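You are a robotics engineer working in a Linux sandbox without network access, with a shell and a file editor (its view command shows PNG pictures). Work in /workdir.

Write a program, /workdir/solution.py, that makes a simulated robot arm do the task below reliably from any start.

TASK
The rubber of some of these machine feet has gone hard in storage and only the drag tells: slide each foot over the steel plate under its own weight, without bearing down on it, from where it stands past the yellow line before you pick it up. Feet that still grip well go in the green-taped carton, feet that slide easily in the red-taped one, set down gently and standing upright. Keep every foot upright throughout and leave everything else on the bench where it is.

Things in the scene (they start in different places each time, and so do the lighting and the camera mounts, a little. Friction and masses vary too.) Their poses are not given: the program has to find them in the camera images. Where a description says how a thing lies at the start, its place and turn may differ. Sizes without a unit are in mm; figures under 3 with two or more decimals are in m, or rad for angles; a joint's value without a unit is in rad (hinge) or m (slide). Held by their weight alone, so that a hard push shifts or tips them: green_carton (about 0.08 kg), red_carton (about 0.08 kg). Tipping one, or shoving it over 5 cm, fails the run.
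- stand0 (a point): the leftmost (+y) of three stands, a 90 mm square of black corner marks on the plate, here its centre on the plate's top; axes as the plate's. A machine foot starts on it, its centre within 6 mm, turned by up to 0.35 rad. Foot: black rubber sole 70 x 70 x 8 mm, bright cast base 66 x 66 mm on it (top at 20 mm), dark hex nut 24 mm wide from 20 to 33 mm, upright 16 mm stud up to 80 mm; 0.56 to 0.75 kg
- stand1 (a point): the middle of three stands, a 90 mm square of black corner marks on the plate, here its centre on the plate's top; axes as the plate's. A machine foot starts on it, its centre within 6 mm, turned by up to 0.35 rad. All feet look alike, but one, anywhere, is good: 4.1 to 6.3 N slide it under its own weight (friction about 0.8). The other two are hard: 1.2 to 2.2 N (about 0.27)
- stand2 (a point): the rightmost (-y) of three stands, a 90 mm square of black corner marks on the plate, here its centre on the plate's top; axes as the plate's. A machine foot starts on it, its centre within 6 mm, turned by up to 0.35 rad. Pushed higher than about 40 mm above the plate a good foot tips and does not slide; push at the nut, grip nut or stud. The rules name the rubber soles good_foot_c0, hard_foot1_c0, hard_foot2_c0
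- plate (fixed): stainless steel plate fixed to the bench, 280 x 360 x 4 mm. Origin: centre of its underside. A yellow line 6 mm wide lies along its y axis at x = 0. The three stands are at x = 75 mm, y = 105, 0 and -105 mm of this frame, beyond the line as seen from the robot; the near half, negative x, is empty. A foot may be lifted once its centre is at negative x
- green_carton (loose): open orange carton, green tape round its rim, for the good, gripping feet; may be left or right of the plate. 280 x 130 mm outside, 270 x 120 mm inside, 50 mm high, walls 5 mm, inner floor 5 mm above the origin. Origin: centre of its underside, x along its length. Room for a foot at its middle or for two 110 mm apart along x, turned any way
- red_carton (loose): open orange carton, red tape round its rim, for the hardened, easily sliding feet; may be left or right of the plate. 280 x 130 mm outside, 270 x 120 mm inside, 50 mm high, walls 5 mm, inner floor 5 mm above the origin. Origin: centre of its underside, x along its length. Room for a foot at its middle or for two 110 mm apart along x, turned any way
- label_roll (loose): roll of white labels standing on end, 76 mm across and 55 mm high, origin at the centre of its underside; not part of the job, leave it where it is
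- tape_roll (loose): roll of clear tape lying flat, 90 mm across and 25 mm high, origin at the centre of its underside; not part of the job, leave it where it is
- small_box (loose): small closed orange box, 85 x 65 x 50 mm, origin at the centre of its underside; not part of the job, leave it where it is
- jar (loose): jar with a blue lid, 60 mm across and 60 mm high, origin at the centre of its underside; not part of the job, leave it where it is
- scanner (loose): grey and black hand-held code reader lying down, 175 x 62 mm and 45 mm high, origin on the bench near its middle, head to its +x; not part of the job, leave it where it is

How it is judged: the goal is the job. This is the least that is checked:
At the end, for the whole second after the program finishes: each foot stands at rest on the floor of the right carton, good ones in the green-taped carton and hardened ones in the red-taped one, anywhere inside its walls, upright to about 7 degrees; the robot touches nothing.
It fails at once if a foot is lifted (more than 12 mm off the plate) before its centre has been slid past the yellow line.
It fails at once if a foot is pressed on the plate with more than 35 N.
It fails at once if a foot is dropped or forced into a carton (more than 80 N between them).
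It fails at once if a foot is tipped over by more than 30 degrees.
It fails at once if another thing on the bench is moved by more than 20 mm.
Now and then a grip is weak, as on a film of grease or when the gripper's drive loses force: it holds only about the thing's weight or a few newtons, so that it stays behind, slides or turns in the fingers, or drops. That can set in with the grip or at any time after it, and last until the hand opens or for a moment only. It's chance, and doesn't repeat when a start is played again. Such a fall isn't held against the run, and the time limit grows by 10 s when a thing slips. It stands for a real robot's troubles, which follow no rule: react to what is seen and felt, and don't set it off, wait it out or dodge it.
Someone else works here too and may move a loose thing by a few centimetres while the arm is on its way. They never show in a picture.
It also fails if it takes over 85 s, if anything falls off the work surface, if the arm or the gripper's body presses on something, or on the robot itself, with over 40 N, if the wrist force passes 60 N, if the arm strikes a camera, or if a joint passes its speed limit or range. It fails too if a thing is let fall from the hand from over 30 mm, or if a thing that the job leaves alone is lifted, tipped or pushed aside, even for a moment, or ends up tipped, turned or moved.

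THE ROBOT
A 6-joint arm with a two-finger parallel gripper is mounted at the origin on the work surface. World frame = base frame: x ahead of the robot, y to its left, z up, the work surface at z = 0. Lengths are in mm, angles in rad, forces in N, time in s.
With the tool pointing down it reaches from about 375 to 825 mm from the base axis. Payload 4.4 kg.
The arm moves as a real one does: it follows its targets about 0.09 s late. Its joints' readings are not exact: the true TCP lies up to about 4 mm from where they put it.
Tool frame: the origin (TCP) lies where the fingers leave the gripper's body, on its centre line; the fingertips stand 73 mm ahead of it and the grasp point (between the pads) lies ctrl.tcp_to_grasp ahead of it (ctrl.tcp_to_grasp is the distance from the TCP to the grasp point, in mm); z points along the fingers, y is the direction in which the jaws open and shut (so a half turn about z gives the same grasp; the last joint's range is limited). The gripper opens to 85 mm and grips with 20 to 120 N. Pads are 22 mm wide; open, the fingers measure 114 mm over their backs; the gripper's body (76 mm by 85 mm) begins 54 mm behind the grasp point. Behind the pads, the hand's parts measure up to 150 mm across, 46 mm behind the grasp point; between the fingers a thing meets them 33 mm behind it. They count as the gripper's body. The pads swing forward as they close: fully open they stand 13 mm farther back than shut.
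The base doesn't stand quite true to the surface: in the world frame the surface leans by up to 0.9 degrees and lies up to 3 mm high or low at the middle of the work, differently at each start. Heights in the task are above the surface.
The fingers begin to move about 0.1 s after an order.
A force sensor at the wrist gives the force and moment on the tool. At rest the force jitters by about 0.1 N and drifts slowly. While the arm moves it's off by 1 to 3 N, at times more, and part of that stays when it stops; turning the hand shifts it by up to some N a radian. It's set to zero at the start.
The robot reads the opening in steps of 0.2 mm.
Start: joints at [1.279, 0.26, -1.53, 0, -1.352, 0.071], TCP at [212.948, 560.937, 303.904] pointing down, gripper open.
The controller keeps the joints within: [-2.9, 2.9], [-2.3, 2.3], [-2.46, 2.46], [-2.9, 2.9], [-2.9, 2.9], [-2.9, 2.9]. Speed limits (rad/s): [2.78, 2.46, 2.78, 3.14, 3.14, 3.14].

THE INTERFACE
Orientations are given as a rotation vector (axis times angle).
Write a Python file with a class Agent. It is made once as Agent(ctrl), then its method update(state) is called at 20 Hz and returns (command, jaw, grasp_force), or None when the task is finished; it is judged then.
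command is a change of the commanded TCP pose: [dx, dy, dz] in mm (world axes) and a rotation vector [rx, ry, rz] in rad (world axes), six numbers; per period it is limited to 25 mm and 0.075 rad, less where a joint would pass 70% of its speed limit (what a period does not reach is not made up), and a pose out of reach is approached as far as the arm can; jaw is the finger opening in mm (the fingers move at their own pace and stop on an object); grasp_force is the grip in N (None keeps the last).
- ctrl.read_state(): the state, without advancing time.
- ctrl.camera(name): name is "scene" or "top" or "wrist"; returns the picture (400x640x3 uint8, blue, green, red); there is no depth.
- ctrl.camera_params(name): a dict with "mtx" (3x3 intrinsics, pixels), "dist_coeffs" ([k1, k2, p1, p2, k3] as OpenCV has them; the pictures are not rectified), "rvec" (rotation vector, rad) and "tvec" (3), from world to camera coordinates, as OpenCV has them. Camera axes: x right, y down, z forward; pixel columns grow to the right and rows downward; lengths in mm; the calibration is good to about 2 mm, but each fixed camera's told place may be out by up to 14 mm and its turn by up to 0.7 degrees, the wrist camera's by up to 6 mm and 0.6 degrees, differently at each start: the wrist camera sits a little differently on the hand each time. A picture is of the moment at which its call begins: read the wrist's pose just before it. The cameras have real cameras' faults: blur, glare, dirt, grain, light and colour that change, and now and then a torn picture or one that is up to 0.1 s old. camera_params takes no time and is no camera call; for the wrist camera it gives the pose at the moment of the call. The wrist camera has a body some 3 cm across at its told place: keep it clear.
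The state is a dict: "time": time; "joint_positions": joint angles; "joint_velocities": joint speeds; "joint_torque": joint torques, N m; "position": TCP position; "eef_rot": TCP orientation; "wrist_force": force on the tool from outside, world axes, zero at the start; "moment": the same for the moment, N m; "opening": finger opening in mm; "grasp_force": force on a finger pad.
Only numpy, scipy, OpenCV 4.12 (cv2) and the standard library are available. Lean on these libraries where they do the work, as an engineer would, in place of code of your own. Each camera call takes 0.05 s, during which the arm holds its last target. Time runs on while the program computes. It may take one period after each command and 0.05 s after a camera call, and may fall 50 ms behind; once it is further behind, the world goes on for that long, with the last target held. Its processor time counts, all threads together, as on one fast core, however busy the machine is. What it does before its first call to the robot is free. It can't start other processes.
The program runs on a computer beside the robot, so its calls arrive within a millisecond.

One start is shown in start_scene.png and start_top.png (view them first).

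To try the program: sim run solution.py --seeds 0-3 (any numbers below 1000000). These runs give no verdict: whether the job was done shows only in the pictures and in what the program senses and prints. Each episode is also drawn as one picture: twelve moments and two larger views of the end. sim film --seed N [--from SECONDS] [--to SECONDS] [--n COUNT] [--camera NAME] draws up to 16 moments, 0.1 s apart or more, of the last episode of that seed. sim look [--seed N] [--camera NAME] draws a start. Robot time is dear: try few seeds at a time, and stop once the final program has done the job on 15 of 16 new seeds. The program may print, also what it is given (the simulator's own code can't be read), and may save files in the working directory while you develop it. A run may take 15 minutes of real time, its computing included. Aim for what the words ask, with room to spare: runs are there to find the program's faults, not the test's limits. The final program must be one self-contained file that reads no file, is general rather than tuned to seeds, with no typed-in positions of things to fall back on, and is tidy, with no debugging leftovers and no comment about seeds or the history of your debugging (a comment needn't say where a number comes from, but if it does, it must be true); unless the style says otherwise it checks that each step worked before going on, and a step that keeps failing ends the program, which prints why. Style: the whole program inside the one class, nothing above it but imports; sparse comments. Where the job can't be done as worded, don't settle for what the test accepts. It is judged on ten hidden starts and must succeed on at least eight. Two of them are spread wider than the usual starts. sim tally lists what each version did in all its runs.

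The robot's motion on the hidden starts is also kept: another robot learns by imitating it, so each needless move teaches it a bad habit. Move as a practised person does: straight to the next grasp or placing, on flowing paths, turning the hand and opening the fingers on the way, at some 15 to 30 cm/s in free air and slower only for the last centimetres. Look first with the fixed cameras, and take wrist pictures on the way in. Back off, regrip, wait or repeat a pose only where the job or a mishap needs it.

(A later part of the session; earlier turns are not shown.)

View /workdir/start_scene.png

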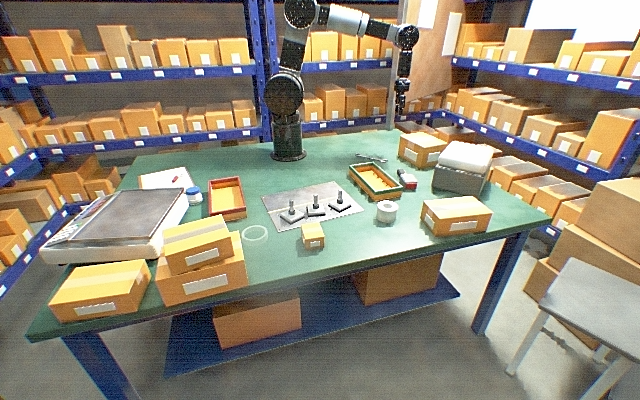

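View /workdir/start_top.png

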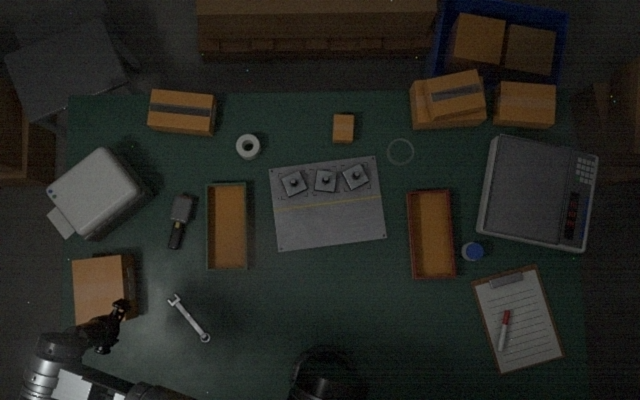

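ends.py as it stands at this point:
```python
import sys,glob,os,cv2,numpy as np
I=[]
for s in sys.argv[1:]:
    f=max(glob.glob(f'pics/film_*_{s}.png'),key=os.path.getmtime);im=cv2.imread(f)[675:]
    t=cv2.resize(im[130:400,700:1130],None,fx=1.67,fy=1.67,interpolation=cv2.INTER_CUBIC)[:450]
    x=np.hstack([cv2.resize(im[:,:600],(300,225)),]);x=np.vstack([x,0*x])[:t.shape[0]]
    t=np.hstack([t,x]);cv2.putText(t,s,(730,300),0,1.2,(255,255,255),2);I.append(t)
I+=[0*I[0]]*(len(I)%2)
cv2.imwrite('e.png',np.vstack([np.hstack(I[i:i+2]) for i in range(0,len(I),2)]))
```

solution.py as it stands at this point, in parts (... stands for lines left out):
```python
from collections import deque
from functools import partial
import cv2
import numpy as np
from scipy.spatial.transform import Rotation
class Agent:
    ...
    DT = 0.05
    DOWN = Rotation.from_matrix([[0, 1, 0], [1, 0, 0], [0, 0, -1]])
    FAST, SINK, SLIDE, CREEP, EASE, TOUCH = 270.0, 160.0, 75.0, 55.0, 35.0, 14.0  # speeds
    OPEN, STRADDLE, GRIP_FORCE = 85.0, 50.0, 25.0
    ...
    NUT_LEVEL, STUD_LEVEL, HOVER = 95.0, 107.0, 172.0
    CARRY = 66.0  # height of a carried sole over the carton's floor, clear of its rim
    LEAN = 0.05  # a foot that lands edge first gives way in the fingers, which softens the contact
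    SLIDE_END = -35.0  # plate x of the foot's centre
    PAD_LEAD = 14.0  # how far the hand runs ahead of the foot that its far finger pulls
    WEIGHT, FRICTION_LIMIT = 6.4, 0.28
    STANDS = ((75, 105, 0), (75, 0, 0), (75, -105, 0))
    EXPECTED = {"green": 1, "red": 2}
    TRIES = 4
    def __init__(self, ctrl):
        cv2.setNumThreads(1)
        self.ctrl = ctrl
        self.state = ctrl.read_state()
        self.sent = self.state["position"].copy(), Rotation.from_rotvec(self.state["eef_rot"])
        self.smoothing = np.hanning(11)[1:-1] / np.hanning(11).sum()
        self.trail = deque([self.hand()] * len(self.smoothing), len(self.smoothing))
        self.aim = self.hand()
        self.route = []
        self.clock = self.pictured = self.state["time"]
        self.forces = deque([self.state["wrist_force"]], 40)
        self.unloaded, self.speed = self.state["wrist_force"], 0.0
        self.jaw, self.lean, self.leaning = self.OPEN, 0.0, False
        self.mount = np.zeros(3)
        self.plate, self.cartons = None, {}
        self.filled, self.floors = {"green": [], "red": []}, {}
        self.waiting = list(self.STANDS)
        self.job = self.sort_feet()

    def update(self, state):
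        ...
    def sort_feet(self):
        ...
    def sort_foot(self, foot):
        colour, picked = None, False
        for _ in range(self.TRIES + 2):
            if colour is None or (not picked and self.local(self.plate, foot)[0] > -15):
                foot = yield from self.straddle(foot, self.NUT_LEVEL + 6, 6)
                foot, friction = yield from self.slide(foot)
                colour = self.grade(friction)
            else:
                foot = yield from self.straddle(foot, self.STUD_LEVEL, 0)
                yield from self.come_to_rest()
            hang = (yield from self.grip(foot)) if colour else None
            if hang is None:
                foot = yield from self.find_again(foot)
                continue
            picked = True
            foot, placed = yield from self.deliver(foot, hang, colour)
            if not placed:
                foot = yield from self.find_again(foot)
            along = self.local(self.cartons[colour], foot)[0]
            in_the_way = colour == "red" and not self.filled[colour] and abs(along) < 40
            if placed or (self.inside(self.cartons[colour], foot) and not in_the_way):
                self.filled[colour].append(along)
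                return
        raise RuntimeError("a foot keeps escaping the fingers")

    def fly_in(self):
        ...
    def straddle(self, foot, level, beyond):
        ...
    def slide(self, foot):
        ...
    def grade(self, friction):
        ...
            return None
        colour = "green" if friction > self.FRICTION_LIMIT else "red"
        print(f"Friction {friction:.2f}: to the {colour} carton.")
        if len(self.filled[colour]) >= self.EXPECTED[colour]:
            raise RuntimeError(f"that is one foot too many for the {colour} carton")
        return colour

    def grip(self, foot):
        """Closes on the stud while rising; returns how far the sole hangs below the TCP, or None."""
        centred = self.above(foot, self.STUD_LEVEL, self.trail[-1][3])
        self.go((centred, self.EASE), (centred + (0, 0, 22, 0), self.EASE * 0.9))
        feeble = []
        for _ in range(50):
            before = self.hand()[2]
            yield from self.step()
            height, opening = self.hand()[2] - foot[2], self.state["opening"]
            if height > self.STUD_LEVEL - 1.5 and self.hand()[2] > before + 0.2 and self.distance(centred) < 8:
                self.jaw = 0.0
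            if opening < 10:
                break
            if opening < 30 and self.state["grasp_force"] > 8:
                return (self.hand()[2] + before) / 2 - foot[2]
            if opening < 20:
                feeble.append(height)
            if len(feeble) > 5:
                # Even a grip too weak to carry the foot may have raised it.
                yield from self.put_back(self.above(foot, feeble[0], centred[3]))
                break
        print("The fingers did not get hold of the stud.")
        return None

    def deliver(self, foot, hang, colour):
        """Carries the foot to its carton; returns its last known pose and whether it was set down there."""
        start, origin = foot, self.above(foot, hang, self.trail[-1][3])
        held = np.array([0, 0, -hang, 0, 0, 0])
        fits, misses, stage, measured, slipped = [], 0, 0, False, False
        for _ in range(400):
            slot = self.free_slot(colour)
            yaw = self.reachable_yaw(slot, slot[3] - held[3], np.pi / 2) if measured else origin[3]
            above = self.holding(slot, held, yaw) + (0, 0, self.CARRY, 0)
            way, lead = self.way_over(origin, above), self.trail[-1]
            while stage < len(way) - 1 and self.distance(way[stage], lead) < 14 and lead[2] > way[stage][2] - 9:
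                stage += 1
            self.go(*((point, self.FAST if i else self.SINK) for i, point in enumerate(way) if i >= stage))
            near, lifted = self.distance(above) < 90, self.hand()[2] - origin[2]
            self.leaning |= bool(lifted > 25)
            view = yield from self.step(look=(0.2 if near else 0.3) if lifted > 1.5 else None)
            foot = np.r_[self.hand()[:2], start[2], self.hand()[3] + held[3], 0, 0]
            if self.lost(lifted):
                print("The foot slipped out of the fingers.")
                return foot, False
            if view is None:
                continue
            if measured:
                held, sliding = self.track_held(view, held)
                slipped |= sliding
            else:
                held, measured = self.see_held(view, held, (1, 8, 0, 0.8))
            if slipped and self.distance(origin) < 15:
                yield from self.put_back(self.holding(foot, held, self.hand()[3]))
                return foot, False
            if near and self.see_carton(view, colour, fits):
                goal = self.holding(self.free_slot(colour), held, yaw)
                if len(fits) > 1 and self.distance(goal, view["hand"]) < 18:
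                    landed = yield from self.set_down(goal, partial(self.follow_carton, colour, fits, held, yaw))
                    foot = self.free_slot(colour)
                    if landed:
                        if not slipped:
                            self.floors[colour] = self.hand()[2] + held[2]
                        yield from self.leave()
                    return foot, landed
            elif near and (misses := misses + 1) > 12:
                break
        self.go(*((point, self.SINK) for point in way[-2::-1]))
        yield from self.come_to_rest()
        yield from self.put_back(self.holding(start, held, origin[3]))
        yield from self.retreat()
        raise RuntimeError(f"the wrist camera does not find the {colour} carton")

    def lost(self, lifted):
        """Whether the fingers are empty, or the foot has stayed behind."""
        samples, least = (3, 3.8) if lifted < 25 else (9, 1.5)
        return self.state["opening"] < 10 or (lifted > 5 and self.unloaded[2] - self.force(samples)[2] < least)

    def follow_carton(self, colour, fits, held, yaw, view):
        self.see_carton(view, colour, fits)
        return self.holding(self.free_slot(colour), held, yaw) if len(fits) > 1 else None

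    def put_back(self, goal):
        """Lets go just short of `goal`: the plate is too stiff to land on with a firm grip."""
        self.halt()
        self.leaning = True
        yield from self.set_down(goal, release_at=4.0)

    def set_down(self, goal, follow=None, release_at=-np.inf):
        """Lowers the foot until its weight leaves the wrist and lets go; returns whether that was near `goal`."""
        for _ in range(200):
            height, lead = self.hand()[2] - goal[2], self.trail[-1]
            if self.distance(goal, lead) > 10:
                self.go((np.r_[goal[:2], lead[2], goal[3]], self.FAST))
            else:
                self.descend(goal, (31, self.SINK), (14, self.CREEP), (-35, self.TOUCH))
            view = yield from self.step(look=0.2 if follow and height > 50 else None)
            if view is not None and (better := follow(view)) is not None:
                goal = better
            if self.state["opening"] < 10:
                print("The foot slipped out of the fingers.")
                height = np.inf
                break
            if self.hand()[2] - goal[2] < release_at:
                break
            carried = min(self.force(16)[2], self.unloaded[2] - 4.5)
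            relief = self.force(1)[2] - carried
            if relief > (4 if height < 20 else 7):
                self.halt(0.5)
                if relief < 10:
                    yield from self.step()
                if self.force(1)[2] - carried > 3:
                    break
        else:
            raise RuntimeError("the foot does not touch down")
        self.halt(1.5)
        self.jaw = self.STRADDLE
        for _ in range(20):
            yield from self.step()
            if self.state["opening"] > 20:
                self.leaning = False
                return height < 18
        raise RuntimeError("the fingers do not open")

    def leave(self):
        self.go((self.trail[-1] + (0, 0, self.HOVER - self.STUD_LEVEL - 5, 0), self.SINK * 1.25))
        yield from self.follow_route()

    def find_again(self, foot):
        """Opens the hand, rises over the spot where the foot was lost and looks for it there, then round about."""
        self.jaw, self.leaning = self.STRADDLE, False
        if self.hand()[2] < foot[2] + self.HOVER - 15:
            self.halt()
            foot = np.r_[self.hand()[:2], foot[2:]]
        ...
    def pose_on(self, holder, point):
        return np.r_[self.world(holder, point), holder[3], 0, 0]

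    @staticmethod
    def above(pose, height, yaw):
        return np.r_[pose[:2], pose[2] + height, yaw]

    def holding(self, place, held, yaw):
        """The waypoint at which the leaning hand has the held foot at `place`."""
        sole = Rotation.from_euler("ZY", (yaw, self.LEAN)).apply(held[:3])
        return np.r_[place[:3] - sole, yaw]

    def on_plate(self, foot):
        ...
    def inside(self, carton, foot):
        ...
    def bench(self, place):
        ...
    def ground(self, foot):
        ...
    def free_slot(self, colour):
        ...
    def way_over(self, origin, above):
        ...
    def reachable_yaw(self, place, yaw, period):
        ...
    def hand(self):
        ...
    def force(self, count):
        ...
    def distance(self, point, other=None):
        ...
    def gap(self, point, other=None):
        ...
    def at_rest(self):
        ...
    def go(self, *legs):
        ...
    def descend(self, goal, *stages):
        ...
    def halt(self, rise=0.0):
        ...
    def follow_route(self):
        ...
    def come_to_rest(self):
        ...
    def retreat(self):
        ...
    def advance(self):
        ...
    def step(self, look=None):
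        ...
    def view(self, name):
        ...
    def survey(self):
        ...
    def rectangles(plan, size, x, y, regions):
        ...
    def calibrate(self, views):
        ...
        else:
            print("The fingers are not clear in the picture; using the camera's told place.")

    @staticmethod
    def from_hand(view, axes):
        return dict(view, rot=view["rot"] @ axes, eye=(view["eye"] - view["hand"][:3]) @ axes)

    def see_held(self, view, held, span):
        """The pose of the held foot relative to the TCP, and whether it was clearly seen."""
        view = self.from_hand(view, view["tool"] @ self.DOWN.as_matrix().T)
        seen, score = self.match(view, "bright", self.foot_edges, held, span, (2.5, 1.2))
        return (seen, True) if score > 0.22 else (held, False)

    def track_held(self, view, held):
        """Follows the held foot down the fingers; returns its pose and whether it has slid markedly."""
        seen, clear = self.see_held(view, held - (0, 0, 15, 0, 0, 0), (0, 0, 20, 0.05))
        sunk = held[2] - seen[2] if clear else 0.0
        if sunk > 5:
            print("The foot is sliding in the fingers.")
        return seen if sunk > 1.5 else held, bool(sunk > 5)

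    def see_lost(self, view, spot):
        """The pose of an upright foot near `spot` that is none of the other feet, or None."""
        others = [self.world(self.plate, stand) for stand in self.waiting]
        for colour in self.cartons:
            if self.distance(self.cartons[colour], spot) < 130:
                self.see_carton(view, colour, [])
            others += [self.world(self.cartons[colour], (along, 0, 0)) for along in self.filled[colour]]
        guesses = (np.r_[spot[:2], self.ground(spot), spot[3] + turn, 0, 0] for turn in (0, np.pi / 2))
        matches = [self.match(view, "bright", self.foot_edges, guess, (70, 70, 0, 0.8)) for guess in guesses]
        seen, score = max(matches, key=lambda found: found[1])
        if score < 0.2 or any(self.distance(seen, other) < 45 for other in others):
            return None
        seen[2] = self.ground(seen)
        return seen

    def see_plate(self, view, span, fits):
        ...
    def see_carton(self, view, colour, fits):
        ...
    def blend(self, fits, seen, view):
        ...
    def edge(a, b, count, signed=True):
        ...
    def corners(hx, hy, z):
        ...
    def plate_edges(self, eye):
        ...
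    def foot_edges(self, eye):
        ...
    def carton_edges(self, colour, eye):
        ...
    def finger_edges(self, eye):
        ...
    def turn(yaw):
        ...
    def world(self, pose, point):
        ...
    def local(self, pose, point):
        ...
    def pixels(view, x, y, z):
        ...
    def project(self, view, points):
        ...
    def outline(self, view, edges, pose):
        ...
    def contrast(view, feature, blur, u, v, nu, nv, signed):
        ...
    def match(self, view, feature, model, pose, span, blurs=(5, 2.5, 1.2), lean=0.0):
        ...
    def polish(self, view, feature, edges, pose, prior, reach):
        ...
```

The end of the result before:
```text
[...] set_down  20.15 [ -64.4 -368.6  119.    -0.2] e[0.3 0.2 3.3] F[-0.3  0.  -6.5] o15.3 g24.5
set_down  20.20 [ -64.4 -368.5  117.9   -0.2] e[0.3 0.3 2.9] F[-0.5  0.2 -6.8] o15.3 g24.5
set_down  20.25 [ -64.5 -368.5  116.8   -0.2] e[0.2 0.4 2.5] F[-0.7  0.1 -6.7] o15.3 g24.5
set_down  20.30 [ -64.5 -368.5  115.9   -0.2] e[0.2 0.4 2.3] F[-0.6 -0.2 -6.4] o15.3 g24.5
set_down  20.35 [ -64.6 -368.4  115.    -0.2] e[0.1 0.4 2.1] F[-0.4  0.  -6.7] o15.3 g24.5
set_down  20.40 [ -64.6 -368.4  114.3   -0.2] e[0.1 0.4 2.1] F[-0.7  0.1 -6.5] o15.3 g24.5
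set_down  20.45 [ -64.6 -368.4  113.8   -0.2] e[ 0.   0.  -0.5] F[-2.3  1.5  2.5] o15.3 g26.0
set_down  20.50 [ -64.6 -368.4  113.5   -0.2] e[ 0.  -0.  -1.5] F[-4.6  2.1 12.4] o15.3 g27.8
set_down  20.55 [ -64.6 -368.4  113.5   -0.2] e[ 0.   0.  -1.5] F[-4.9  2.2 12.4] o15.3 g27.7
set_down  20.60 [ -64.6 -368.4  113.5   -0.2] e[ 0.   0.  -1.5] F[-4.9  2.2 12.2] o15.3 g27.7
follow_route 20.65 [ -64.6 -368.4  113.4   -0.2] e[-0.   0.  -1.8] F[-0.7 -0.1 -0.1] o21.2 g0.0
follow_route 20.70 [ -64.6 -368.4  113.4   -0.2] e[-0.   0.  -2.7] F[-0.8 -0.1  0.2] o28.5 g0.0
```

```bash
cd /workdir && cp solution.py sol_v14.py && python3 - <<'E'
s=open('solution.py').read()
def rep(a,b):
    global s
    assert s.count(a)==1,a
    s=s.replace(a,b)
def block(start,end,new):
    global s
    a=s.index(start);b=s.index(end,a);s=s[:a]+new+s[b:]
rep('''        self.mount = np.zeros(3)
''','''        self.held, self.measured, self.slipped = None, False, False
        self.mount = np.zeros(3)
''')
rep('''            hang = (yield from self.grip(foot)) if colour else None
            if hang is None:
''','''            if colour is None or not (yield from self.grip(foot)):
''')
rep("self.deliver(foot, hang, colour)\n","self.deliver(foot, colour)\n")
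block("    def grip(self","    def leave(",'''    def grip(self, foot):
        """Closes on the stud while rising; returns whether the fingers hold it firmly."""
        centred = self.above(foot, self.STUD_LEVEL, self.trail[-1][3])
        self.go((centred, self.EASE), (centred + (0, 0, 22, 0), self.EASE * 0.9))
        self.measured = self.slipped = False
        shut = 0
        for _ in range(50):
            before = self.hand()[2] - foot[2]
            yield from self.step()
            height, opening = self.hand()[2] - foot[2], self.state["opening"]
            if height > max(self.STUD_LEVEL - 1.5, before + 0.2) and self.distance(centred) < 8:
                self.jaw = 0.0
            if not shut:
                self.held = np.array([0, 0, -(height + before) / 2, 0, 0, 0])
            if opening < 10:
                break
            if opening < 30 and self.state["grasp_force"] > 8:
                return True
            shut += opening < 20
            if shut > 5:
                # Even a grip too weak to carry the foot may have raised it.
                yield from self.put_back(foot, centred[3])
                break
        print("The fingers did not get hold of the stud.")
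        return False

    def deliver(self, foot, colour):
        """Carries the foot to its carton; returns its last known pose and whether it was set down there."""
        start, origin = foot, self.above(foot, -self.held[2], self.trail[-1][3])
        fits, misses, stage = [], 0, 0
        for _ in range(400):
            slot = self.free_slot(colour)
            yaw = self.reachable_yaw(slot, slot[3] - self.held[3], np.pi / 2) if self.measured else origin[3]
            above = self.holding(slot, yaw) + (0, 0, self.CARRY, 0)
            way, lead = self.way_over(origin, above), self.trail[-1]
            while stage < len(way) - 1 and self.distance(way[stage], lead) < 14 and lead[2] > way[stage][2] - 9:
                stage += 1
            self.go(*((point, self.FAST if i else self.SINK) for i, point in enumerate(way) if i >= stage))
            near, lifted = self.distance(above) < 90, self.hand()[2] - origin[2]
            self.leaning |= bool(lifted > 25)
            view = yield from self.step(look=(0.2 if near else 0.3) if lifted > 1.5 else None)
            foot = np.r_[self.hand()[:2], start[2], self.hand()[3] + self.held[3], 0, 0]
            if self.lost(lifted):
                print("The foot slipped out of the fingers.")
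                return foot, False
            if view is None:
                continue
            if self.see_held(view) and self.distance(origin) < 15:
                yield from self.put_back(foot, self.hand()[3])
                return foot, False
            if near and self.see_carton(view, colour, fits):
                slot = self.free_slot(colour)
                if len(fits) > 1 and self.distance(self.holding(slot, yaw), view["hand"]) < 18:
                    return (yield from self.place(colour, fits, yaw))
            elif near and (misses := misses + 1) > 12:
                break
        self.go(*((point, self.SINK) for point in way[-2::-1]))
        yield from self.come_to_rest()
        yield from self.put_back(start, origin[3])
        yield from self.retreat()
        raise RuntimeError(f"the wrist camera does not find the {colour} carton")

    def lost(self, lifted):
        """Whether the fingers are empty, or the foot has stayed behind."""
        samples, least = (3, 3.8) if lifted < 25 else (9, 1.5)
        return self.state["opening"] < 10 or (lifted > 5 and self.unloaded[2] - self.force(samples)[2] < least)

    def place(self, colour, fits, yaw):
        def follow(view):
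            self.see_carton(view, colour, fits)
            return self.free_slot(colour) if len(fits) > 1 else None

        landed = yield from self.set_down(self.free_slot(colour), yaw, follow)
        if landed:
            if not self.slipped:
                self.floors[colour] = self.hand()[2] + self.held[2]
            yield from self.leave()
        return self.free_slot(colour), landed

    def put_back(self, place, yaw):
        """Lets go just short of `place`: the plate is too stiff to land on with a firm grip."""
        self.halt()
        self.leaning = True
        yield from self.set_down(place, yaw, release_at=4.0)

    def set_down(self, place, yaw, follow=None, release_at=-np.inf):
        """Lowers the foot until its weight leaves the wrist and lets go; returns whether that was near `place`."""
        jolted = False
        for _ in range(200):
            goal = self.holding(place, yaw)
            height, lead = self.hand()[2] - goal[2], self.trail[-1]
            if self.distance(goal, lead) > 10:
                self.go((np.r_[goal[:2], lead[2], goal[3]], self.FAST))
            else:
                self.descend(goal, (31, self.SINK), (14, self.CREEP), (-35, self.TOUCH))
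            view = yield from self.step(look=0 if jolted else 0.2 if height > 50 else None)
            if view is not None and self.see_held(view):
                self.halt()
            if view is not None and follow and height > 50 and (better := follow(view)) is not None:
                place = better
            if self.state["opening"] < 10:
                print("The foot slipped out of the fingers.")
                height = np.inf
                break
            if self.hand()[2] - goal[2] < release_at:
                break
            carried = min(self.force(16)[2], self.unloaded[2] - 4.5)
            relief = self.force(1)[2] - carried
            # A landing relieves the wrist for good, a slip in the fingers only for a moment.
            jolted = relief > 3.7
            if jolted:
                self.halt(0.5)
                if relief < 10:
                    yield from self.step()
                if (height < 20 or relief > 7) and self.force(1)[2] - carried > 3:
                    break
        else:
            raise RuntimeError("the foot does not touch down")
        self.halt(1.5)
        self.jaw = self.STRADDLE
        for _ in range(20):
            yield from self.step()
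            if self.state["opening"] > 20:
                self.leaning = False
                return height < 18
        raise RuntimeError("the fingers do not open")

''')
rep("def holding(self, place, held, yaw)","def holding(self, place, yaw)")
rep(".apply(held[:3])",".apply(self.held[:3])")
block("    def see_held(","    def see_lost(",'''    def see_held(self, view):
        """Measures the held foot's pose relative to the TCP; returns whether it has slid down the fingers."""
        view = self.from_hand(view, view["tool"] @ self.DOWN.as_matrix().T)
        lower, span = (15, (0, 0, 20, 0.05)) if self.measured else (0, (1, 8, 0, 0.8))
        seen, score = self.match(view, "bright", self.foot_edges, self.held - (0, 0, lower, 0, 0, 0), span, (2.5, 1.2))
        if score < 0.22:
            return False
        sunk = self.held[2] - seen[2]
        if sunk > 1.5 or not self.measured:
            self.held, self.measured = seen, True
        if sunk > 5:
            print(f"The foot slid {sunk:.0f} mm in the fingers.")
            self.slipped = True
        return sunk > 5

''')
open('solution.py','w').write(s)
E
awk 'length>120{print FNR": "length}' solution.py; grep -n "held" solution.py | grep -v self.held
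```

```text
243:            if self.see_held(view) and self.distance(origin) < 15:
292:            if view is not None and self.see_held(view):
358:        """The waypoint at which the leaning hand has the held foot at `place`."""
566:    def see_held(self, view):
567:        """Measures the held foot's pose relative to the TCP; returns whether it has slid down the fingers."""
```

```bash
cd /workdir && python3 - <<'E'
s=open('solution.py').read()
inj=open('inj.txt').read().replace("foot,hang,colour","foot,colour").replace("s.n=3","s.n=1").replace("r[0],24,r[2]","r[0],16.5,r[2]")
open('i1.py','w').write(s+open('dbg.txt').read()+inj%"[('down',66),('down',55),('down',38)]")
E
sim run i1.py --seeds 19 | tee out.txt; python3 sm.py $(grep -o 'd/r[0-9]*.pkl' out.txt) 2>/dev/null | cut -c1-170
```

```text
seed 19: ran (30.15 s)
  peaks (forces smoothed over 0.04 s; joint_speed as a share of its limit): {'wrist_N': 31.96, 'joint_speed': 0.31}
  printed:
    d/r17451.pkl
    Friction 0.42: to the green carton.
    INJECT ('down', 66) 8.75 8 66
    The foot slid 15 mm in the fingers.
    Friction 0.14: to the red carton.
    INJECT ('down', 55) 18.8 4 49
    The foot slid 14 mm in the fingers.
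    Friction 0.15: to the red carton.
    INJECT ('down', 38) 27.35 1 33
    Done: all three feet are sorted.
    mount [ 2.   3.  -0.5]
seed 19 drawn, picture: /workdir/pics/film_37_19.png
1 run
== d/r17451.pkl
fly_in     0.00 2.30s Fz[-1.6 0.7] Fxy 2.6 finger[70]
straddle   2.30 1.00s Fz[-1.4 1.7] Fxy 1.4 plate[36, 48, 44] foot[47, 48, 44, 48]
slide      3.30 2.05s Fz[-2.9 0.6] Fxy 3.8 pad 1.91 fz -2.1 base [-0.   0.2 -0.5] npress 0/24 tilt [0.3 0.9]
grip       5.35 1.00s Fz[-2.6 2.2] Fxy 11.9
deliver    6.35 2.30s Fz[-7.1 -4.6] Fxy 3.2 hang0 111.4 vis [-0.6  0.2 -0.2  0.2  0.2 -0.1 -0.   0.1] foot[35, 36, 38, 38, 38, 42, 37, 36] carton[39, 41]
set_down   8.65 2.10s Fz[-9.2 22.4] Fxy 7.1 floor err 15.5 [-4.9 -5.  -5.  -5.  -4.9] [('green',)] foot[36, 36, 39] carton[51, 53, 38]
follow_route 10.75 0.30s Fz[-1.0 -0.0] Fxy 0.8
straddle   11.05 1.90s Fz[-1.6 1.3] Fxy 1.5 plate[51, 46, 51] foot[39, 37, 45, 44]
slide      12.95 2.05s Fz[-1.7 0.2] Fxy 1.5 pad 0.80 fz -1.1 base [ 0.1  0.1 -0.4] npress 0/22 tilt [0.4 0.9]
grip       15.00 1.00s Fz[-1.2 0.5] Fxy 1.6
deliver    16.00 2.30s Fz[-8.8 -5.4] Fxy 3.4 hang0 111.6 vis [-0.7 -0.4 -0.2 -0.2 -0.4 -0.  -0.6 -0.6] foot[36, 35, 36, 37, 36, 34, 35, 36] carton[28]
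set_down   18.30 1.15s Fz[-8.4 14.6] Fxy 3.0 floor err 15.3 [2.5 2.5 2.4 2.4] [('red',)] foot[36, 35, 36, 36] carton[39, 35, 32]
follow_route 19.45 0.30s Fz[-1.7 -0.0] Fxy 1.8
straddle   19.75 2.15s Fz[-1.5 1.1] Fxy 1.9 plate[39, 42] foot[42, 47, 48, 49]
slide      21.90 2.05s Fz[-2.1 -0.0] Fxy 2.2 pad 0.84 fz -1.0 base [ 0.   0.  -0.3] npress 0/25 tilt [0.4 0.9]
grip       23.95 1.00s Fz[-1.3 0.1] Fxy 4.3
deliver    24.95 1.70s Fz[-7.4 -4.4] Fxy 2.8 hang0 111.7 vis [-0.8 -0.3 -0.8 -0.6 -0.6 -0.6] foot[38, 38, 36, 37, 34, 35] carton[39]
set_down   26.65 1.05s Fz[-6.7 32.5] Fxy 8.4 floor err 12.6 [1.7 1.9 1.7 1.7] [('red',)] foot[37, 37, 37] carton[37, 31, 28]
follow_route 27.70 0.30s Fz[-0.9 0.6] Fxy 0.9
come_to_rest 28.00 0.75s Fz[-1.5 1.8] Fxy 1.5
find_again 28.75 0.05s Fz[-0.5 -0.5] Fxy 0.3
sort_feet  28.80 0.05s Fz[-0.5 -0.5] Fxy 0.1
```

```bash
cd /workdir && python3 - <<'E'
s=open('solution.py').read()
s=s.replace("self.place(colour","self.stow(colour").replace("    def place(self, colour, fits, yaw):\n",'    def stow(self, colour, fits, yaw):\n        """Sets the foot down in its slot, keeping the carton in view; returns the slot and whether it landed."""\n')
open('solution.py','w').write(s)
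E
awk 'length>120{print FNR": "length}' solution.py; md5sum solution.py; sim run solution.py --seeds 200-203 | grep -v drawn; python3 ends.py 200 201 202 203
```

View /workdir/e.png

```text
dd540a0572ad778a3776f0a532630947  solution.py
seed 200: ran (31.45 s)
  peaks (forces smoothed over 0.04 s; joint_speed as a share of its limit): {'wrist_N': 23.47, 'joint_speed': 0.29}
  printed:
    Friction 0.17: to the red carton.
    Friction 0.45: to the green carton.
    Friction 0.16: to the red carton.
    The foot slid 8 mm in the fingers.
    Done: all three feet are sorted.
seed 201: ran (30.15 s)
  peaks (forces smoothed over 0.04 s; joint_speed as a share of its limit): {'wrist_N': 23.91, 'joint_speed': 0.3}
  printed:
    Friction 0.43: to the green carton.
    Friction 0.17: to the red carton.
    Friction 0.11: to the red carton.
    Done: all three feet are sorted.
seed 202: ran (31.15 s)
  peaks (forces smoothed over 0.04 s; joint_speed as a share of its limit): {'wrist_N': 17.45, 'joint_speed': 0.28}
  printed:
    Friction 0.16: to the red carton.
    Friction 0.12: to the red carton.
    Friction 0.49: to the green carton.
    Done: all three feet are sorted.
seed 203: ran (31.3 s)
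  peaks (forces smoothed over 0.04 s; joint_speed as a share of its limit): {'wrist_N': 18.09, 'joint_speed': 0.4}; upsets: ['red_carton was moved 23 mm at 7.0 s']
  printed:
    Friction 0.15: to the red carton.
    Friction 0.18: to the red carton.
    Friction 0.54: to the green carton.
    Done: all three feet are sorted.
4 run
```

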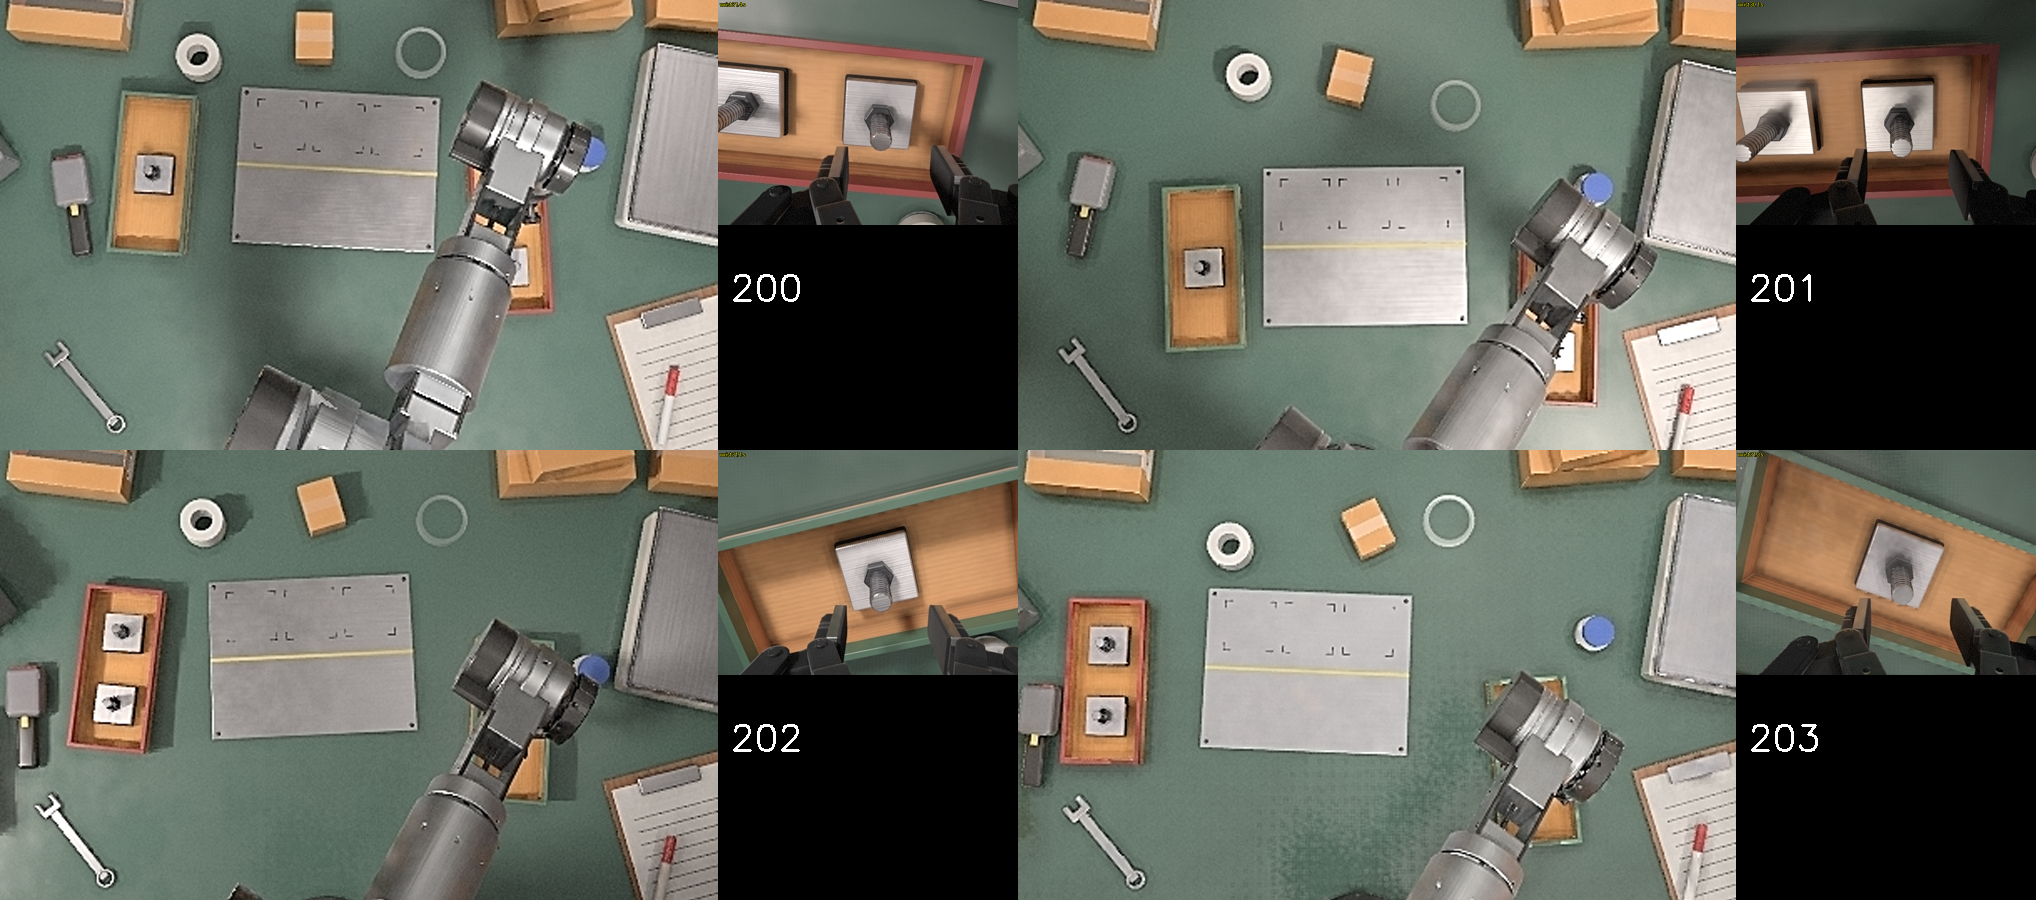

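```bash
cd /workdir && sim run solution.py --seeds 204-207 | grep -v drawn; python3 ends.py 204 205 206 207
```

View /workdir/e.png

```text
seed 204: ran (30.1 s)
  peaks (forces smoothed over 0.04 s; joint_speed as a share of its limit): {'wrist_N': 17.17, 'joint_speed': 0.31}
  printed:
    Friction 0.55: to the green carton.
    Friction 0.17: to the red carton.
    Friction 0.15: to the red carton.
    Done: all three feet are sorted.
seed 205: ran (29.9 s)
  peaks (forces smoothed over 0.04 s; joint_speed as a share of its limit): {'wrist_N': 14.55, 'joint_speed': 0.34}; upsets: ['red_carton was moved 21 mm at 16.4 s']
  printed:
    Friction 0.59: to the green carton.
    Friction 0.16: to the red carton.
    Friction 0.13: to the red carton.
    Done: all three feet are sorted.
seed 206: ran (33.1 s)
  peaks (forces smoothed over 0.04 s; joint_speed as a share of its limit): {'wrist_N': 28.19, 'joint_speed': 0.26}; upsets: ['red_carton was moved 22 mm at 7.4 s']
  printed:
    Friction 0.20: to the red carton.
    Friction 0.53: to the green carton.
    Friction 0.16: to the red carton.
    Done: all three feet are sorted.
seed 207: ran (30.0 s)
  peaks (forces smoothed over 0.04 s; joint_speed as a share of its limit): {'wrist_N': 25.8, 'joint_speed': 0.28}; upsets: ['red_carton was moved 16 mm at 16.2 s']
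  printed:
    Friction 0.52: to the green carton.
    Friction 0.16: to the red carton.
    Friction 0.14: to the red carton.
    Done: all three feet are sorted.
4 run
```

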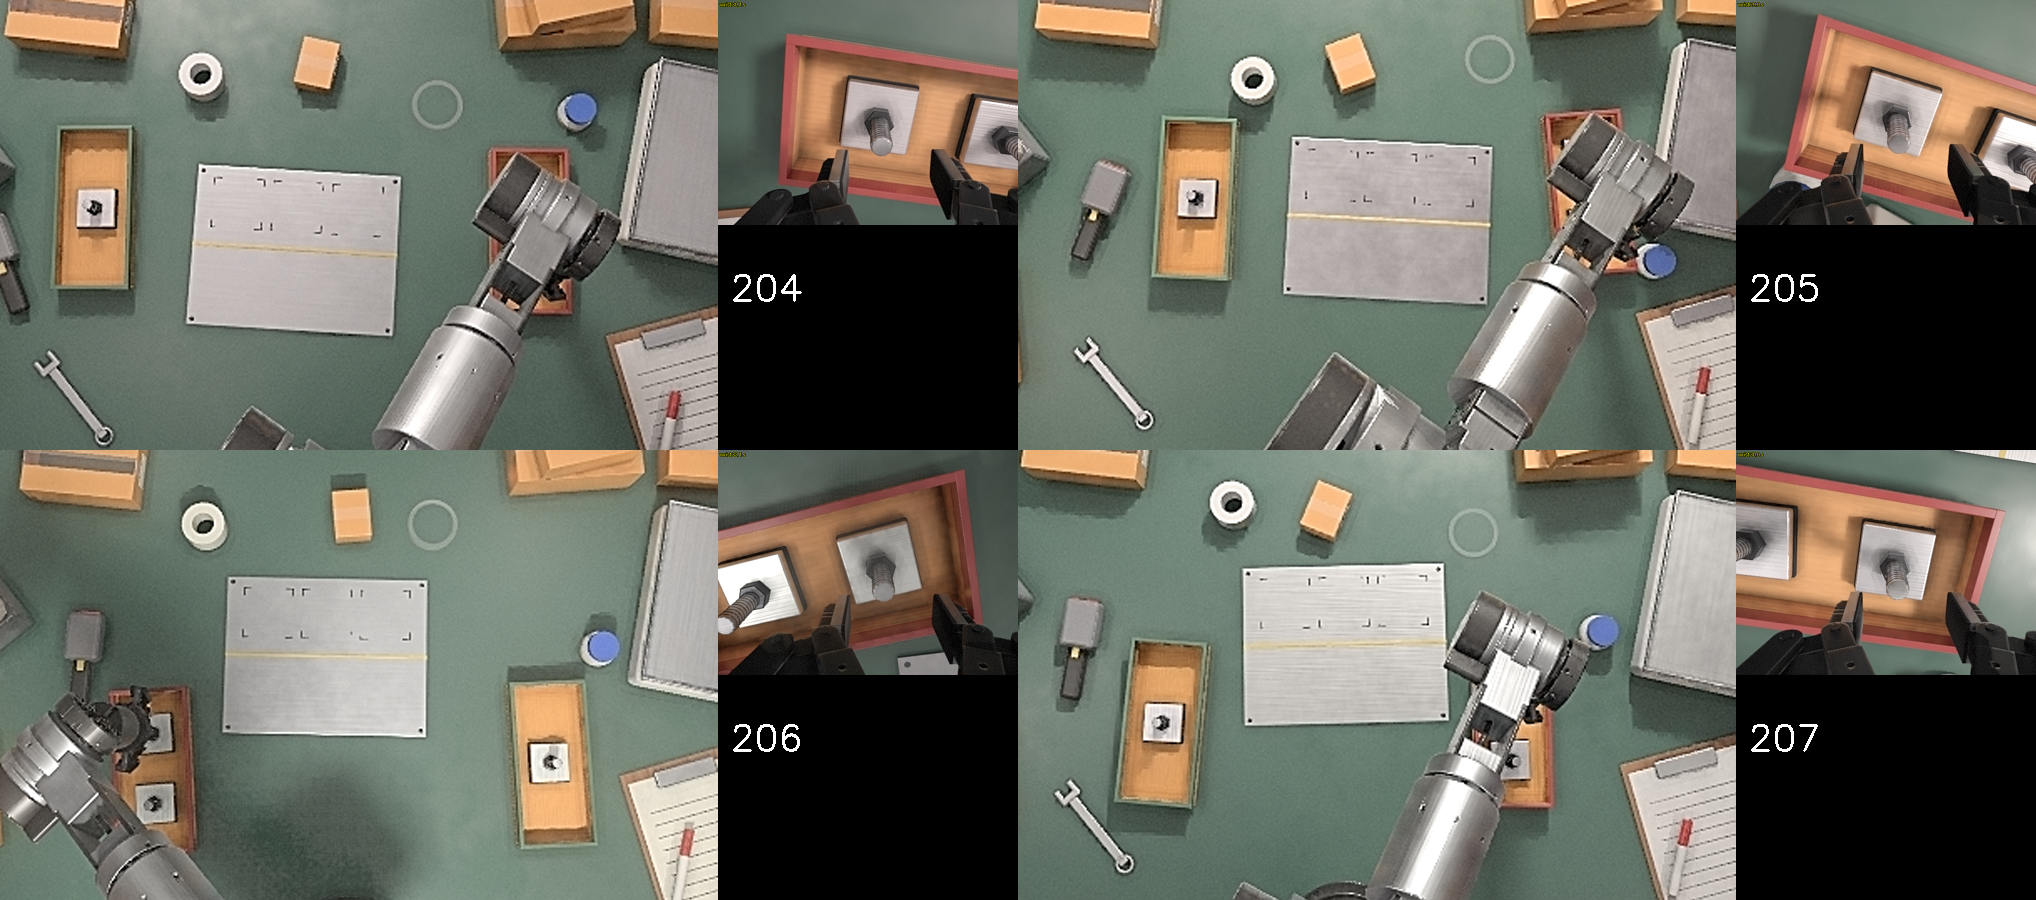

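```bash
cd /workdir && sim run solution.py --seeds 208-211 | grep -v drawn; python3 ends.py 208 209 210 211
```

View /workdir/e.png

```text
seed 208: ran (30.35 s)
  peaks (forces smoothed over 0.04 s; joint_speed as a share of its limit): {'wrist_N': 18.07, 'joint_speed': 0.36}
  printed:
    Friction 0.16: to the red carton.
    Friction 0.18: to the red carton.
    Friction 0.48: to the green carton.
    Done: all three feet are sorted.
seed 209: ran (31.6 s)
  peaks (forces smoothed over 0.04 s; joint_speed as a share of its limit): {'wrist_N': 26.04, 'joint_speed': 0.33}
  printed:
    Friction 0.14: to the red carton.
    Friction 0.14: to the red carton.
    Friction 0.50: to the green carton.
    Done: all three feet are sorted.
seed 210: ran (31.85 s)
  peaks (forces smoothed over 0.04 s; joint_speed as a share of its limit): {'wrist_N': 27.32, 'joint_speed': 0.27}; upsets: ['red_carton was moved 23 mm at 1.4 s']
  printed:
    Friction 0.13: to the red carton.
    Friction 0.41: to the green carton.
    Friction 0.17: to the red carton.
    Done: all three feet are sorted.
seed 211: ran (30.9 s)
  peaks (forces smoothed over 0.04 s; joint_speed as a share of its limit): {'wrist_N': 26.16, 'joint_speed': 0.39}; upsets: ['red_carton was moved 22 mm at 17.6 s']
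  printed:
    Friction 0.48: to the green carton.
    Friction 0.14: to the red carton.
    Friction 0.13: to the red carton.
    The foot slid 9 mm in the fingers.
    Done: all three feet are sorted.
4 run
```

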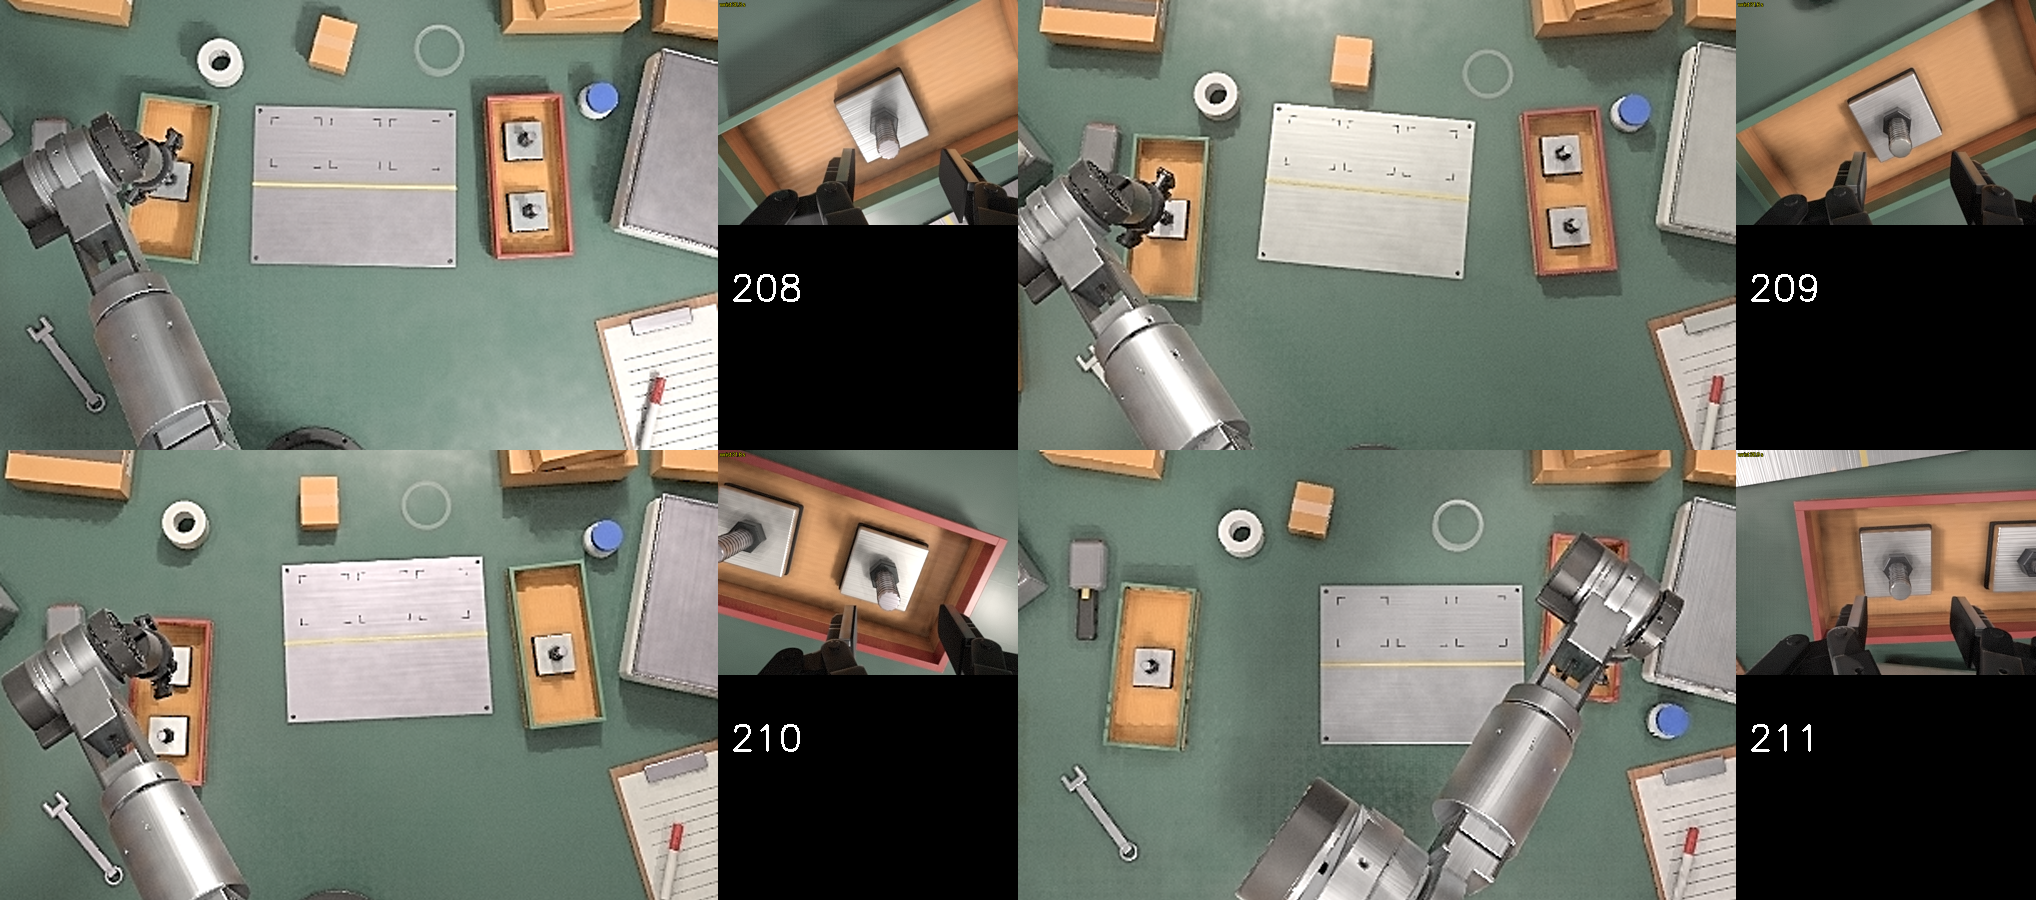

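```bash
cd /workdir && sim run solution.py --seeds 212-215 | grep -v drawn; python3 ends.py 212 213 214 215; sim tally; md5sum solution.py
```

View /workdir/e.png

```text
seed 212: ran (33.1 s)
  peaks (forces smoothed over 0.04 s; joint_speed as a share of its limit): {'wrist_N': 22.67, 'joint_speed': 0.27}
  printed:
    Friction 0.43: to the green carton.
    The foot slid 15 mm in the fingers.
    Friction 0.18: to the red carton.
    Friction 0.15: to the red carton.
    Done: all three feet are sorted.
seed 213: ran (31.75 s)
  peaks (forces smoothed over 0.04 s; joint_speed as a share of its limit): {'wrist_N': 18.98, 'joint_speed': 0.29}
  printed:
    Friction 0.11: to the red carton.
    Friction 0.55: to the green carton.
    Friction 0.17: to the red carton.
    Done: all three feet are sorted.
seed 214: ran (32.65 s)
  peaks (forces smoothed over 0.04 s; joint_speed as a share of its limit): {'wrist_N': 22.31, 'joint_speed': 0.3}; upsets: ['red_carton was moved 24 mm at 1.5 s']
  printed:
    Friction 0.43: to the green carton.
    Friction 0.13: to the red carton.
    Friction 0.19: to the red carton.
    Done: all three feet are sorted.
seed 215: ran (33.75 s)
  peaks (forces smoothed over 0.04 s; joint_speed as a share of its limit): {'wrist_N': 22.13, 'joint_speed': 0.27}; upsets: ['red_carton was moved 25 mm at 0.9 s']
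  printed:
    Friction 0.13: to the red carton.
    Friction 0.44: to the green carton.
    The foot slid 19 mm in the fingers.
    The foot slid 5 mm in the fingers.
    Friction 0.14: to the red carton.
    Done: all three feet are sorted.
4 run
versions 1-7: 17 runs
version 8, dev.py: 4 runs, on seeds 8-11; peak wrist force 62 N, highest fall 0 mm, largest shift of a thing to be left alone 0 mm
version 9, dev.py: 4 runs, on seeds 10-13; peak wrist force 29 N, highest fall 0 mm, largest shift of a thing to be left alone 0 mm
version 10, i1.py: 1 runs, on seeds 14; peak wrist force 8 N, highest fall 52 mm, largest shift of a thing to be left alone 0 mm
version 11, i2.py: 1 runs, on seeds 15; peak wrist force 18 N, highest fall 52 mm, largest shift of a thing to be left alone 0 mm
version 12, i1.py: 1 runs, on seeds 16; peak wrist force 28 N, highest fall 14 mm, largest shift of a thing to be left alone 0 mm
version 13, i1.py: 1 runs, on seeds 17; peak wrist force 6 N, highest fall 0 mm, largest shift of a thing to be left alone 0 mm
version 14, i1.py: 1 runs, on seeds 17; peak wrist force 58 N, highest fall 55 mm, largest shift of a thing to be left alone 0 mm
version 15, i1.py: 1 runs, on seeds 18; peak wrist force 17 N, highest fall 1 mm, largest shift of a thing to be left alone 0 mm
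version 16, solution.py: 4 runs, on seeds 100-103; peak wrist force 30 N, highest fall 0 mm, largest shift of a thing to be left alone 0 mm
version 17, dev.py: 1 runs, on seeds 101; peak wrist force 24 N, highest fall 0 mm, largest shift of a thing to be left alone 0 mm
version 18, i1.py: 1 runs, on seeds 19; peak wrist force 32 N, highest fall 4 mm, largest shift of a thing to be left alone 0 mm
version 19, solution.py as it stands: 16 runs, on seeds 200-215; peak wrist force 28 N, highest fall 0 mm, largest shift of a thing to be left alone 0 mm
dd540a0572ad778a3776f0a532630947  solution.py
```

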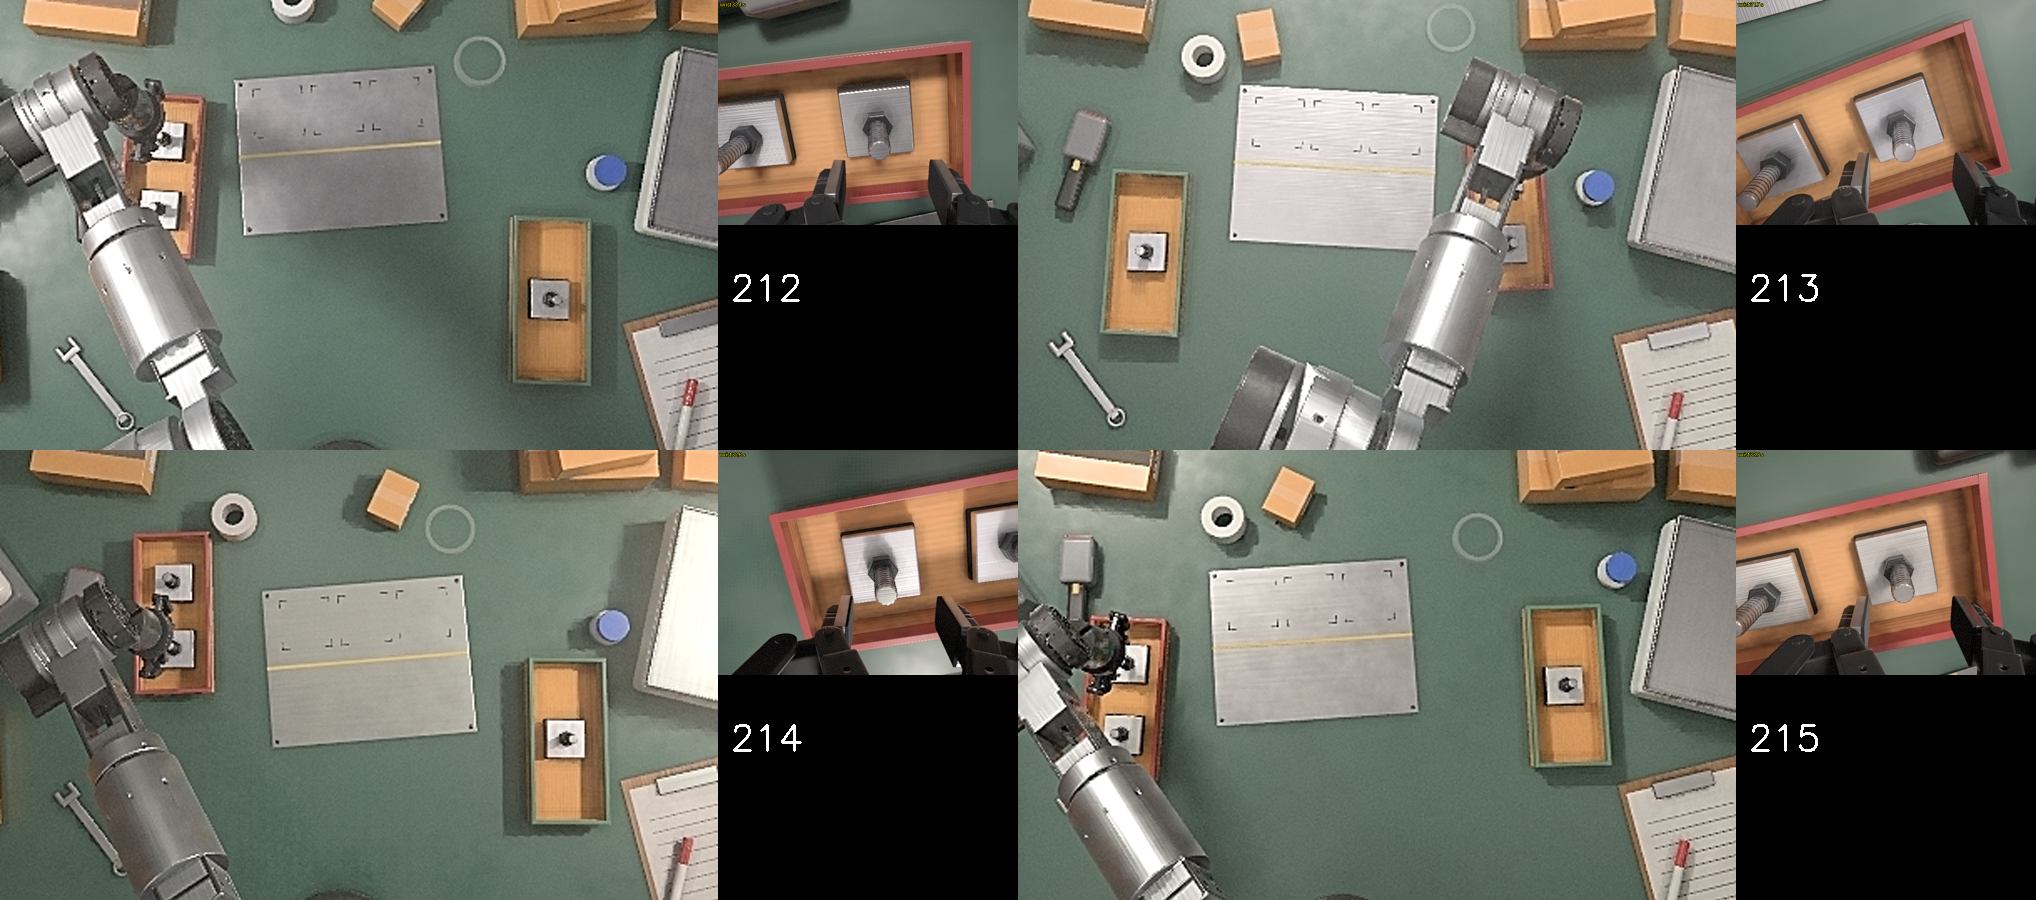

